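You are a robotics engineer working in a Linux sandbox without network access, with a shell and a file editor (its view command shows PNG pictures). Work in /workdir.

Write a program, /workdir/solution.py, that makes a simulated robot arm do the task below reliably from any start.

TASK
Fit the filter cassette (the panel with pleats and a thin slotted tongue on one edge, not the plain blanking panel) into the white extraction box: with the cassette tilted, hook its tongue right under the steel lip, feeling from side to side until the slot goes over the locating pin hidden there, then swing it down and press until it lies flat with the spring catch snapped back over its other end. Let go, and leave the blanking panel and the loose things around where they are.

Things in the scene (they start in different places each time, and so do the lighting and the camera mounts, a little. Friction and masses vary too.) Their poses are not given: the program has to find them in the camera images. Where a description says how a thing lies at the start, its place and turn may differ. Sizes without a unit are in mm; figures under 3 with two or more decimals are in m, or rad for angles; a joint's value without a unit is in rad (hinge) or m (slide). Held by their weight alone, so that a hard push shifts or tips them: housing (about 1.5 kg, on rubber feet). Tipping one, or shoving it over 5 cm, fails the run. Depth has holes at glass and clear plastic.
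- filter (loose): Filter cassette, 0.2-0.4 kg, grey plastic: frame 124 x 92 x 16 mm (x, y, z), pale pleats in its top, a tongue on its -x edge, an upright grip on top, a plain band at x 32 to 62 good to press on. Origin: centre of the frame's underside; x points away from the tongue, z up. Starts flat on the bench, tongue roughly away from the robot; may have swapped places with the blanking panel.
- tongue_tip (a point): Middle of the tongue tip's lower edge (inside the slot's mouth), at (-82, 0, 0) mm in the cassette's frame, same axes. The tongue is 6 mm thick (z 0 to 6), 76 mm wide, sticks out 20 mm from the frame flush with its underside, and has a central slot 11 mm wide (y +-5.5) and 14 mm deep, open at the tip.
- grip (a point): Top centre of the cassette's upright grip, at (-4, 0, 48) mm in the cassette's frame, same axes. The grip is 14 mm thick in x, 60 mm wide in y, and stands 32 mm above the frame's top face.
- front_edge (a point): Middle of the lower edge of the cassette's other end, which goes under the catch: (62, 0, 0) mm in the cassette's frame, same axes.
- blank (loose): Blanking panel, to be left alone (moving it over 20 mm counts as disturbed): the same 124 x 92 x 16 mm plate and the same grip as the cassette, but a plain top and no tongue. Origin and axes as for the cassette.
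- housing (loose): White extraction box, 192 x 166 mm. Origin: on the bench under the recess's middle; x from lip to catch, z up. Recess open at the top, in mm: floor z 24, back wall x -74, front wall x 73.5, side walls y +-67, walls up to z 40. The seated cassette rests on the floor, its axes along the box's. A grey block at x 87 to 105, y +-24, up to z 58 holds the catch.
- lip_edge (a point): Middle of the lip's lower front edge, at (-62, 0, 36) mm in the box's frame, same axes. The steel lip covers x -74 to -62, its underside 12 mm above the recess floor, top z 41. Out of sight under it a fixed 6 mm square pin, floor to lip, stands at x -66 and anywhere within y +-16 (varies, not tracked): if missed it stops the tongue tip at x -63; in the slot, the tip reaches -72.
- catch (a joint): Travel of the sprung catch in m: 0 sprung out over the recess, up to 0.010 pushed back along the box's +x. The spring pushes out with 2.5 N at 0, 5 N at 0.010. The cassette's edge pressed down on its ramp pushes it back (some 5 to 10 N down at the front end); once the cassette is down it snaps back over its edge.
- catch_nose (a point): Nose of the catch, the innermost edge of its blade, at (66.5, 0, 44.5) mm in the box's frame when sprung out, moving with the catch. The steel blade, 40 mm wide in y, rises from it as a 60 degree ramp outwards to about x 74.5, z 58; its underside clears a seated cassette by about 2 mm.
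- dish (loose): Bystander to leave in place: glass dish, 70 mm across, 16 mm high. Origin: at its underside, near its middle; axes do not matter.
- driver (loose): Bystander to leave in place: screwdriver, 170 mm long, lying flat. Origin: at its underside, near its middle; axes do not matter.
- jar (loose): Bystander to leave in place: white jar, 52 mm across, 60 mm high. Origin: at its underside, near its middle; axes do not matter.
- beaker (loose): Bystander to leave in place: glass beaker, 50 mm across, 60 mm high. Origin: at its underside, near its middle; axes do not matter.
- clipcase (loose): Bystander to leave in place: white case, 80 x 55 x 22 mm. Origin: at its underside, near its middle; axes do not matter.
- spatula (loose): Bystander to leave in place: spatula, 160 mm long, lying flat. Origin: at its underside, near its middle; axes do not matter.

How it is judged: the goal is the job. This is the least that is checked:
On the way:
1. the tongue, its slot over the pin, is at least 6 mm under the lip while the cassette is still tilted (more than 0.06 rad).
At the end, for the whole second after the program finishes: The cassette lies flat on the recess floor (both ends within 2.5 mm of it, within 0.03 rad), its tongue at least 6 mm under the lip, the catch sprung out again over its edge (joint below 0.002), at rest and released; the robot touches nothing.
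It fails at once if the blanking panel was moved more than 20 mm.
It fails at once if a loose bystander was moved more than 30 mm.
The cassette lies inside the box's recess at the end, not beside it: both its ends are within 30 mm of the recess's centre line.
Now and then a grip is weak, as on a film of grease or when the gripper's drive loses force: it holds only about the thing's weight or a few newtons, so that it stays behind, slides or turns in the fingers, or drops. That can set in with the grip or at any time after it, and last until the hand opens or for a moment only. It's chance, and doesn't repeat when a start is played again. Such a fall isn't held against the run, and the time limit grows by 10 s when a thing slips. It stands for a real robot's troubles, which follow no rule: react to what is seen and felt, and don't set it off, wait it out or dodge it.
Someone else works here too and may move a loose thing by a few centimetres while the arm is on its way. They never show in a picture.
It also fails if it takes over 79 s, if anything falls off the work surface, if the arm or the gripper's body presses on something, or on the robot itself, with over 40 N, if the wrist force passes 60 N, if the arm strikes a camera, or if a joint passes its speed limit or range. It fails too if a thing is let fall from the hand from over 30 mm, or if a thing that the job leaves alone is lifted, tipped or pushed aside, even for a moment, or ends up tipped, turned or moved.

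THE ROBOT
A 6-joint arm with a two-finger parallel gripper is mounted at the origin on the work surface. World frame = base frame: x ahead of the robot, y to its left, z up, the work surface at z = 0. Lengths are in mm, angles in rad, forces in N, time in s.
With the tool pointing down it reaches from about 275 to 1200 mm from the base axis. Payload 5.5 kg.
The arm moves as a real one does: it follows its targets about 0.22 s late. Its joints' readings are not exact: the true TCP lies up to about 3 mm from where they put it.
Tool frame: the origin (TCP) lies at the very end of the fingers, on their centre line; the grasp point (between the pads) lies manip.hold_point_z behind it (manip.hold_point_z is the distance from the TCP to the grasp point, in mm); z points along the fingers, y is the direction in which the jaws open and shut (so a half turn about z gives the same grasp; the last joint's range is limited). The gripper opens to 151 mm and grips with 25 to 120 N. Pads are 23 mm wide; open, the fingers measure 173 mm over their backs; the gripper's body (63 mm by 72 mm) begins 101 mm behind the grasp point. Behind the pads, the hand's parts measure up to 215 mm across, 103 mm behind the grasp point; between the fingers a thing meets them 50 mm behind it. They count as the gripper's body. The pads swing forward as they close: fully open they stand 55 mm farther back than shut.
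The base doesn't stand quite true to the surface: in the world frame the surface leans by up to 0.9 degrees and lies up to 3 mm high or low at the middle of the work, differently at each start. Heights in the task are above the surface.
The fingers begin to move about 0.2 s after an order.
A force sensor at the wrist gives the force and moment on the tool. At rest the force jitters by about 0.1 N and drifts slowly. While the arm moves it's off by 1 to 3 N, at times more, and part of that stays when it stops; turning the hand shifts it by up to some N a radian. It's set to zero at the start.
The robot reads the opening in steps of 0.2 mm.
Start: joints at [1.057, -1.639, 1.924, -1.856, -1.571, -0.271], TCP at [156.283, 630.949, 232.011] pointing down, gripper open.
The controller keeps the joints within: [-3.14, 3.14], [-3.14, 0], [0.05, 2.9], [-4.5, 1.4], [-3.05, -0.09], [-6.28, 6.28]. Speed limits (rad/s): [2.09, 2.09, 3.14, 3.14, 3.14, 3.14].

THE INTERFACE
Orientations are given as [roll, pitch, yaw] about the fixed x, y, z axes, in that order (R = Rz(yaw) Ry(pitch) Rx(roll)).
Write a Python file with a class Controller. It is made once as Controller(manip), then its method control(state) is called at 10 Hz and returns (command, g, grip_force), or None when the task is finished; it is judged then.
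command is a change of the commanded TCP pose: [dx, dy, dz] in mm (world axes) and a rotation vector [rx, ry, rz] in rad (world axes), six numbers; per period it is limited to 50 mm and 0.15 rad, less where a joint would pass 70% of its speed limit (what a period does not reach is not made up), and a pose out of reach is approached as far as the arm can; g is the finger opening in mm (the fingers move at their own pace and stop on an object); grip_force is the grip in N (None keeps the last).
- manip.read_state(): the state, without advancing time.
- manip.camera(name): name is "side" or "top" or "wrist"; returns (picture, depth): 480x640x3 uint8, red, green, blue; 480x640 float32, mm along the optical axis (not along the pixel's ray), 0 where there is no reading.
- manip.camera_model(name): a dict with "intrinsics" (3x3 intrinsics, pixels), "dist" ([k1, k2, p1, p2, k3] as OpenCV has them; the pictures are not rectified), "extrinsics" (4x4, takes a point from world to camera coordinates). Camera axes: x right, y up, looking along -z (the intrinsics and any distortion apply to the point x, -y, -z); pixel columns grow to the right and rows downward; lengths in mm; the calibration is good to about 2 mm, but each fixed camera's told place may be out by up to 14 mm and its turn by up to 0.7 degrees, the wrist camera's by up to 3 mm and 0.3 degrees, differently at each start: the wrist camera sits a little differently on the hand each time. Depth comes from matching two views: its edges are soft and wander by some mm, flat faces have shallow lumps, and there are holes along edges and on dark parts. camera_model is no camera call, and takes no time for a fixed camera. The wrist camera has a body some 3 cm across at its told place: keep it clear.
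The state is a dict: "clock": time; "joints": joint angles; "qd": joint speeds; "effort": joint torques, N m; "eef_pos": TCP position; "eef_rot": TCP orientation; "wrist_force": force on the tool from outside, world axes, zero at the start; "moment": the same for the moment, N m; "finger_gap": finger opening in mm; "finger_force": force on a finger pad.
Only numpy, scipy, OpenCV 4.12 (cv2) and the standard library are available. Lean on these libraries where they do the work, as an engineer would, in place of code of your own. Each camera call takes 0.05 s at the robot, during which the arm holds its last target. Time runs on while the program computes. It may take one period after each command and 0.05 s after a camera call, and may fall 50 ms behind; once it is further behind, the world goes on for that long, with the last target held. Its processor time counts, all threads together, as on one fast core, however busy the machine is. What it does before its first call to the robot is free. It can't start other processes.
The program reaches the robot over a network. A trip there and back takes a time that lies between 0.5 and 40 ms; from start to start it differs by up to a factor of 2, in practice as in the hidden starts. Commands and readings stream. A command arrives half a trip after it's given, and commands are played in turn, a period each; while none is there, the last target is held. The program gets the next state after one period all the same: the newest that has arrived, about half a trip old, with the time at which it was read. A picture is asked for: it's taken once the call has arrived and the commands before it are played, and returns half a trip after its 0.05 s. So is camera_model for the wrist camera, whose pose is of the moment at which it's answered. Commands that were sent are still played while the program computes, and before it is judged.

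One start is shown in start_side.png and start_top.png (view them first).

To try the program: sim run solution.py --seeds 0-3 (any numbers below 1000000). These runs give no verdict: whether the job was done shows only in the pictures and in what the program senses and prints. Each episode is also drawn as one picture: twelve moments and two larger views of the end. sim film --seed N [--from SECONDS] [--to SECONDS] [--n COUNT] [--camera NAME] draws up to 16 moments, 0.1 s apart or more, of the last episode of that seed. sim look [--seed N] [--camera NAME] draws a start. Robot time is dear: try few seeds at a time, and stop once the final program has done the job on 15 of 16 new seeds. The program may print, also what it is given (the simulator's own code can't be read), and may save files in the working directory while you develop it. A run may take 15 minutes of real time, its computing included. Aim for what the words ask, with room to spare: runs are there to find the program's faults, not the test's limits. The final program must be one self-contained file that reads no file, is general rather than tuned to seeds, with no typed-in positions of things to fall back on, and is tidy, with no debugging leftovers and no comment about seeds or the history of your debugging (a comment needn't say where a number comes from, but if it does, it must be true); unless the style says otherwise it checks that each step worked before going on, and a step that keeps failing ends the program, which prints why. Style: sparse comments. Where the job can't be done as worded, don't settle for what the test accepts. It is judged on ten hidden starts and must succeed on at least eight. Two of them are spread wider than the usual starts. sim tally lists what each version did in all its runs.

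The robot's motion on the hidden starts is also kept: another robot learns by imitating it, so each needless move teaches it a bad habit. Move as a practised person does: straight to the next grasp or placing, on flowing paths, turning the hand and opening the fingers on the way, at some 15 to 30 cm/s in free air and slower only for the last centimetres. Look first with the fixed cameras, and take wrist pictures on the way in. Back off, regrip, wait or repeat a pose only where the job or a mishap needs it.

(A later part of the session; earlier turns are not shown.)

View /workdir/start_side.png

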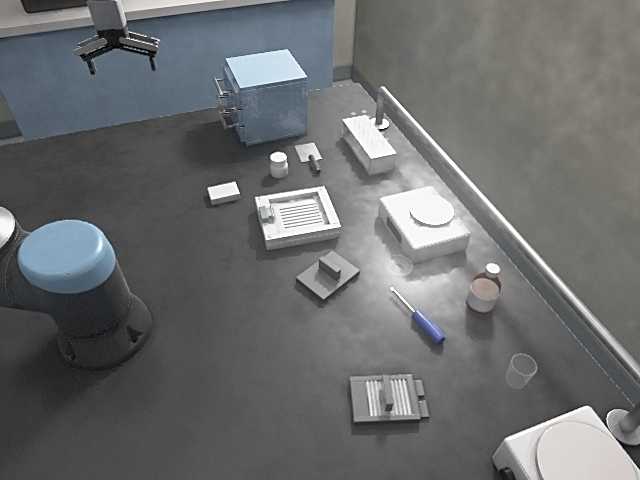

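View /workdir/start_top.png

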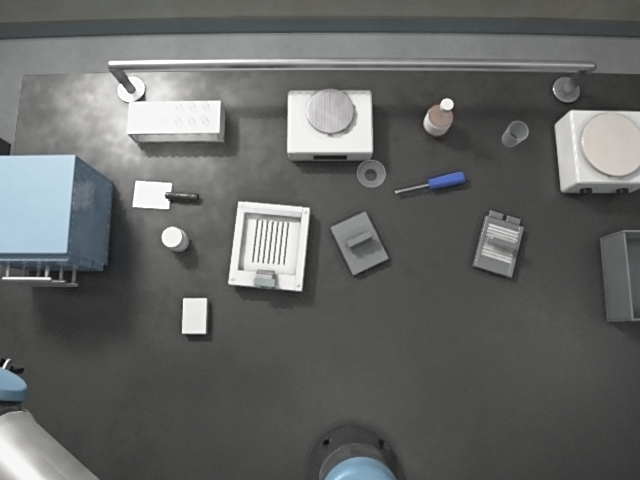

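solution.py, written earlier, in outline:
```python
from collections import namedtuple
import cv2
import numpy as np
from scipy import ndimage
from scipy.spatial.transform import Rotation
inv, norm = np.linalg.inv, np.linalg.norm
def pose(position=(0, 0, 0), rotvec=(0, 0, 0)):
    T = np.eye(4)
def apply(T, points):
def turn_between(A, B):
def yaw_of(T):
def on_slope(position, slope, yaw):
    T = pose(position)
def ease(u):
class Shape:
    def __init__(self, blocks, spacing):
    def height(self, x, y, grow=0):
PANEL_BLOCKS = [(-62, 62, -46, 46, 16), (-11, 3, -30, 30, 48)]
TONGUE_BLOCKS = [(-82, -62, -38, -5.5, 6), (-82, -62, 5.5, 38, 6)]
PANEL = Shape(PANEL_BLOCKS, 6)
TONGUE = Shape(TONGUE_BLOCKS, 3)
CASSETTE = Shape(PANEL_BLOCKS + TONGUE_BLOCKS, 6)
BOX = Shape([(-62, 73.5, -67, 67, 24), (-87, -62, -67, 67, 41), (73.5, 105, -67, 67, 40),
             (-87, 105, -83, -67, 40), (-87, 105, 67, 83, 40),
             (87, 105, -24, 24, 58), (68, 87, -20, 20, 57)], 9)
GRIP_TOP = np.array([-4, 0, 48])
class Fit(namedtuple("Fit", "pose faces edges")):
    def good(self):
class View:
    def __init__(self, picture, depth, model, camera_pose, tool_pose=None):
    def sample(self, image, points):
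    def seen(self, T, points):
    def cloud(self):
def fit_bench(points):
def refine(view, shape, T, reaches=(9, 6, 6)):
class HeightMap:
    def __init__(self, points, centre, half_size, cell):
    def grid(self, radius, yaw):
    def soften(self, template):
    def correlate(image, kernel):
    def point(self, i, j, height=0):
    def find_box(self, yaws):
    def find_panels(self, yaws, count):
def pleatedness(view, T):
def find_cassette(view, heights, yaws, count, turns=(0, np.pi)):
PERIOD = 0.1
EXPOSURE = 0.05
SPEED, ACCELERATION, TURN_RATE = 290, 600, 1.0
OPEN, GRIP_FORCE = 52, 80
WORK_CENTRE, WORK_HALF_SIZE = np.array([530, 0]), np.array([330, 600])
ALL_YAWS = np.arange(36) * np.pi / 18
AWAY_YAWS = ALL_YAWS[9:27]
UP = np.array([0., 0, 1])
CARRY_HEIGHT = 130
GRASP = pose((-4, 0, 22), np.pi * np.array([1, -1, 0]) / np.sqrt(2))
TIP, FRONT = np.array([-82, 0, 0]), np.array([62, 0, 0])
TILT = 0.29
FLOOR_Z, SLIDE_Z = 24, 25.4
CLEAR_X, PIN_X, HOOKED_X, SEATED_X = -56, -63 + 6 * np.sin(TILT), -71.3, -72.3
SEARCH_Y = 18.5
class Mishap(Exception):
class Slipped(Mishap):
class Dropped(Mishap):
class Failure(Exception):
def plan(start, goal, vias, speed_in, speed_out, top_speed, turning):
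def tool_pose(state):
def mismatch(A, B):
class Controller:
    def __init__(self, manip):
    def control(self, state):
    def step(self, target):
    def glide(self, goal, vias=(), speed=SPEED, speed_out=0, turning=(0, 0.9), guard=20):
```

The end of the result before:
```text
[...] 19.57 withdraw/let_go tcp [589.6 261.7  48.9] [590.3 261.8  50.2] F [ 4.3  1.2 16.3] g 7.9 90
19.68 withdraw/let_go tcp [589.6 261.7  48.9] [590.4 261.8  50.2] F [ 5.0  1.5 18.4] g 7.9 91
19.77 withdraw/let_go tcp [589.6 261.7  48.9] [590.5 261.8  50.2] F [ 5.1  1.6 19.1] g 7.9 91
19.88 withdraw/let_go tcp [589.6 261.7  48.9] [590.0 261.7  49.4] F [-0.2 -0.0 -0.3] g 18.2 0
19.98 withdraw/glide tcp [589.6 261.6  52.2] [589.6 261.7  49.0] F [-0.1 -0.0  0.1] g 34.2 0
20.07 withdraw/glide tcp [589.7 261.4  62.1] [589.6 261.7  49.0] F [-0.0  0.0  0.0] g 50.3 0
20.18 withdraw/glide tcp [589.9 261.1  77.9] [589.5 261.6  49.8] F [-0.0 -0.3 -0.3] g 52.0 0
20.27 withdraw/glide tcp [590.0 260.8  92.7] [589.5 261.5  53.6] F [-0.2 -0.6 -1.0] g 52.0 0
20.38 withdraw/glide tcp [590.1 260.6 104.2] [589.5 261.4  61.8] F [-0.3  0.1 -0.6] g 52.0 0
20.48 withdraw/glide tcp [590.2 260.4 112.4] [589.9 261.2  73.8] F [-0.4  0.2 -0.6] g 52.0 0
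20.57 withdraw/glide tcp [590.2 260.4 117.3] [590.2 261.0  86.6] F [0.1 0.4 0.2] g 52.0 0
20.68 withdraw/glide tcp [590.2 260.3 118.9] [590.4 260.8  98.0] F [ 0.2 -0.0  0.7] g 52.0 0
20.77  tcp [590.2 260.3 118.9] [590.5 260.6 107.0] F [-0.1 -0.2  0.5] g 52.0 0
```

```bash
cd /workdir; cp "$(ls -t pics/*.png | head -1)" u.png; cat > vw.py <<'E'
import sys,pickle
from solution import *
np.set_printoptions(precision=2,suppress=True,linewidth=200)
def sh(T): return np.r_[T[:3,3],Rotation.from_matrix(T[:3,:3]).as_euler('xyz',degrees=True)]
def load(n):
    log,views=pickle.load(open(f'data/run{n}.pkl','rb'))
    for d in views:
        v=View.__new__(View);v.__dict__.update(d['v']);d['v']=v
    return log,views
if __name__=='__main__':
    log,views=load(sys.argv[1]);ims=[]
    a,b=map(float,sys.argv[2:4]) if len(sys.argv)>2 else (0,999)
    for d in views:
        if not a<=d['t']<=b:continue
        v=d['v'];c=refine(v,CASSETTE,d['cas'] if d['held'] is None else v.tool@d['held'],(20,14,9,6,6));B=refine(v,BOX,d['box'],(20,14,9,6,6))
        print(f"{d['t']:.1f} box",sh(B.pose),np.array(B[1:]),'tool in cas',sh(inv(c.pose)@v.tool),np.array(c[1:]),f'pl {pleatedness(v,c.pose):.3f}','tip',apply(inv(B.pose)@c.pose,TIP))
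        im=cv2.cvtColor(v.grey,cv2.COLOR_GRAY2BGR)
        for f,S,col in((c,CASSETTE,(0,0,255)),(B,BOX,(0,200,0))):
            q=apply(inv(v.camera)@f.pose,S.edges)@v.K.T
            for p in q[:,:2]/q[:,2:]:cv2.circle(im,tuple(np.round(p).astype(int).tolist()),1,col,-1)
        im=im[40:400,100:580].copy();cv2.putText(im,f"{d['t']:.1f}",(5,20),0,.7,(0,255,255),2);ims.append(im)
    ims=ims[:16];ims+=[ims[0]*0]*(-len(ims)%4)
    cv2.imwrite('t.png',np.vstack([np.hstack(ims[i:i+4]) for i in range(0,len(ims),4)]))
E
python3 vw.py 1; python3 - <<'E'
from vw import *
log,_=load(1);L=[l for l in log if l['w']=='hook']
R=(tool_pose(L[8]['st'])@L[8]['held'])[:3,:3];Rt=(tool_pose(L[8]['st'])@inv(GRASP))[:3,:3]
W=np.array([np.r_[l['st']['wrist_force']@Rt,l['st']['moment']@Rt*1000] for l in L]);W-=W[3:8].mean(0)
for l,w in list(zip(L,W))[:62]:print(round(l['st']['clock'],1),apply(inv(l['box'])@l['cas'],TIP)[1].round(1),w,round((-78*w[1]-w[5])/w[0],1),round((-78*w[3]/310-w[5])/w[0],1))
E
```

View /workdir/t.png

View /workdir/u.png

```text
4.3 box [583.76 277.18   0.     0.     0.   175.18] [0. 0.] tool in cas [-10.85 -17.5  127.43 178.63   1.77 -88.62] [0.43 0.29] pl 0.082 tip [ 17.7  449.22  -3.77]
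4.8 box [583.76 277.18   0.     0.     0.   175.18] [0. 0.] tool in cas [ -6.23 -10.98  75.72 179.93   0.29 -89.75] [0.52 0.74] pl 0.095 tip [  4.01 464.77  -1.47]
8.3 box [590.7  258.88  -1.11   0.15  -1.04 173.99] [0.5  0.56] tool in cas [ -7.29   0.04  28.64 180.    -1.12 -90.15] [0.5  0.56] pl 0.230 tip [-31.55  10.09  74.83]
8.9 box [590.79 257.9   -0.63   0.12  -1.14 174.21] [0.37 0.5 ] tool in cas [  -7.25   -0.07   28.62 -179.83   -1.08  -90.27] [0.49 0.55] pl 0.227 tip [-43.24  -8.4   56.61]
9.5 box [590.93 257.96  -1.03   0.08  -1.05 174.09] [0.38 0.53] tool in cas [  -7.51   -0.24   28.63 -179.92   -0.9   -90.17] [0.49 0.53] pl 0.225 tip [-54.18  -0.21  33.43]
11.1 box [590.81 258.05  -0.81   0.03  -0.97 173.71] [0.39 0.59] tool in cas [ -7.17  -0.37  28.79 179.76  -1.   -90.28] [0.47 0.52] pl 0.231 tip [-62.68  -0.35  24.3 ]
12.3 box [590.83 257.91  -0.87   0.07  -1.   173.92] [0.42 0.59] tool in cas [ -7.17  -0.09  28.99 179.31  -0.84 -90.45] [0.49 0.52] pl 0.229 tip [-62.31   7.01  23.51]
13.6 box [590.98 258.05  -0.75   0.18  -1.02 173.94] [0.46 0.61] tool in cas [ -7.33  -0.24  28.71 179.56  -1.04 -90.28] [0.49 0.53] pl 0.228 tip [-62.31  17.22  24.01]
14.9 box [590.93 258.24  -0.8    0.09  -1.03 173.91] [0.41 0.58] tool in cas [ -7.13  -0.4   28.75 179.57  -0.98 -90.19] [0.48 0.51] pl 0.231 tip [-62.43   6.09  23.97]
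16.2 box [590.64 258.06  -0.91   0.07  -1.03 173.84] [0.36 0.58] tool in cas [  -7.14   -0.08   28.57 -179.81   -1.28  -90.25] [0.45 0.51] pl 0.226 tip [-65.1   -3.57  25.29]
20.9 box [590.19 258.37  -1.56  -0.04  -1.02 173.98] [0.44 0.63] tool in cas [  9.09  -1.75  88.38 179.92   0.81 -90.11] [0.34 0.22] pl 0.100 tip [-89.69  -3.47  22.77]
9.7 -0.1 [-0.02  0.03  0.02 -4.85  8.53  8.8 ] 616.9 427.4
9.8 -0.1 [ 0.17  0.17  0.16 -5.27 18.32 -7.19] -36.9 49.6
9.9 -0.1 [ 0.11  0.07 -0.07  3.87 28.41 17.52] -220.8 -175.8
10.0 -0.1 [ 0.1  -0.1  -0.23  0.61  0.18  1.97] 58.0 -20.4
10.1 -0.1 [-0.06  0.02  0.06 -5.84 -3.54  7.34] 142.9 91.1
10.2 -0.1 [ 0.1  -0.1   0.15 -2.71 -0.62 -0.91] 88.1 15.7
10.3 -0.2 [-0.12  0.13 -0.    4.21  2.85 -8.29] 12.6 -60.6
10.4 -0.2 [-0.02  0.06  0.02  3.73  1.13 -0.11] 197.8 38.8
10.5 -0.2 [-0.01 -0.02  0.13 -6.12 14.55 -2.43] -324.0 -303.8
10.6 -0.2 [-0.01 -0.14 -0.02 -8.71  6.88 -8.83] -1962.0 -1080.1
10.7 -0.2 [  0.34   0.09  -0.11   4.18 -97.54  13.23] -59.7 -41.6
10.8 -0.2 [   0.94   -0.27   -0.24   -4.17 -401.35    9.88] 11.7 -9.4
10.9 -0.2 [   1.63    0.01   -0.08    9.45 -727.85   -1.37] 0.5 -0.6
11.0 -0.2 [    2.46     0.01    -0.22     5.11 -1066.61    13.71] -5.8 -6.1
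11.2 -0.1 [    3.26    -0.07    -0.46    26.99 -1428.52    10.63] -1.7 -5.3
11.3 -0.1 [    3.57    -0.03    -0.23    29.18 -1557.6     11.62] -2.5 -5.3
11.4 -0.1 [    3.72    -0.08    -0.2    -11.97 -1598.16    23.29] -4.6 -5.4
11.5 0.1 [    3.56    -0.63    -0.53  -238.45 -1545.44    83.16] -9.5 -6.5
11.6 0.7 [    3.51    -0.7     -1.01  -281.39 -1542.37    72.79] -5.2 -0.6
11.7 1.5 [    3.87    -0.62    -1.18  -320.63 -1675.54    96.23] -12.3 -4.0
11.8 2.4 [    3.87    -0.91    -1.23  -336.56 -1770.01   104.7 ] -8.7 -5.2
11.9 3.4 [    4.38    -0.88    -1.23  -374.67 -1828.18   110.64] -9.6 -3.7
12.0 4.4 [    4.12    -0.88    -1.14  -383.49 -1872.8    123.74] -13.4 -6.6
12.1 5.4 [    4.17    -1.01    -1.24  -378.17 -1853.74   108.09] -7.0 -3.1
12.2 6.4 [    3.98    -1.05    -1.36  -370.79 -1827.58   115.02] -8.2 -5.5
12.3 7.1 [    4.12    -1.26    -1.25  -353.89 -1770.23   106.93] -2.0 -4.3
12.4 9.0 [    3.9     -0.78    -1.08  -338.26 -1708.7    109.62] -12.5 -6.3
12.5 9.7 [    4.05    -1.      -1.08  -351.44 -1679.57   113.89] -8.9 -6.3
12.6 10.5 [    3.91    -1.06    -1.05  -332.08 -1650.65   136.25] -13.7 -13.5
12.7 11.4 [    4.02    -0.75    -0.95  -323.71 -1625.8    126.69] -16.9 -11.3
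12.8 12.4 [    3.54    -1.04    -1.09  -317.73 -1593.39   128.75] -13.4 -13.8
12.9 13.4 [    3.41    -1.05    -1.    -313.41 -1558.67   121.69] -11.7 -12.6
13.0 14.4 [    3.64    -0.84    -0.94  -309.53 -1535.67   125.49] -16.5 -13.1
13.1 15.4 [    3.55    -1.08    -0.9   -302.87 -1510.28   119.59] -10.0 -12.2
13.2 16.4 [    3.3     -0.91    -1.    -286.17 -1516.92   134.  ] -19.1 -18.8
13.3 17.3 [    3.19    -0.8     -1.05  -262.1  -1476.38   121.73] -18.6 -17.5
13.4 17.6 [    3.4     -0.62    -1.06  -279.13 -1492.96   139.08] -26.6 -20.3
13.5 17.1 [    3.75     0.06    -0.78    77.51 -1639.61    84.03] -23.8 -27.6
13.7 16.4 [    3.84     1.01    -1.34   435.27 -1632.42    -4.9 ] -19.1 -27.2
13.8 15.7 [    3.38     1.02    -1.38   422.32 -1651.03     4.3 ] -24.8 -32.7
13.9 14.9 [    3.82     0.82    -1.27   408.97 -1639.       4.26] -17.9 -28.1
14.0 14.0 [    3.61     1.08    -1.35   421.17 -1649.19    -4.83] -22.0 -28.0
14.1 13.0 [    3.62     0.97    -1.22   426.53 -1649.72    -5.85] -19.3 -28.0
14.2 12.1 [    3.7      1.03    -1.13   416.41 -1652.49    -9.82] -19.0 -25.6
14.3 11.1 [    3.9      0.95    -1.25   416.86 -1654.28   -22.6 ] -13.2 -21.1
14.4 10.1 [    3.92     1.01    -1.46   410.85 -1667.8    -24.09] -14.0 -20.2
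14.5 9.1 [    3.96     0.83    -1.36   421.53 -1653.47   -11.03] -13.5 -24.0
14.6 8.1 [    3.73     0.78    -1.27   406.87 -1664.14   -26.1 ] -9.2 -20.4
14.7 7.1 [    3.77     1.01    -1.14   408.58 -1634.11   -46.48] -8.5 -14.9
14.8 5.8 [    3.71     1.08    -1.23   405.06 -1639.53   -34.26] -13.5 -18.2
15.0 4.4 [    3.63     1.1     -0.98   399.33 -1646.37   -50.77] -9.7 -13.7
15.1 3.7 [    3.7      1.35    -1.05   391.58 -1587.88   -44.22] -16.5 -14.7
15.2 2.9 [    3.4      1.18    -1.39   374.32 -1541.26   -45.56] -13.6 -14.3
15.3 2.0 [    3.42     0.71    -1.41   361.66 -1446.88   -55.51] 0.0 -10.4
15.4 1.0 [    2.92     0.8     -0.92   311.79 -1366.17   -63.54] 0.5 -5.1
15.5 0.0 [    2.54     0.73    -0.99   268.43 -1197.44   -32.41] -9.7 -13.8
15.6 -1.0 [   0.22   -0.13   -0.11 -166.15  -39.86   25.43] -70.5 75.0
15.7 -2.0 [ 0.12  0.28 -0.34 -3.32 -2.59  1.7 ] -203.1 -7.5
15.8 -2.8 [  0.04  -0.06  -0.36 -17.99   1.67  -8.56] 335.5 323.1
15.9 -3.2 [ 0.1   0.03 -0.36 -6.92  1.02 -7.35] 49.2 86.6
16.0 -3.3 [ 0.16  0.2  -0.15 -0.88 -1.27  7.43] -144.8 -44.8
16.1 -3.4 [ 0.23  0.23 -0.12 -5.39 12.22 -8.66] -39.3 44.0
```

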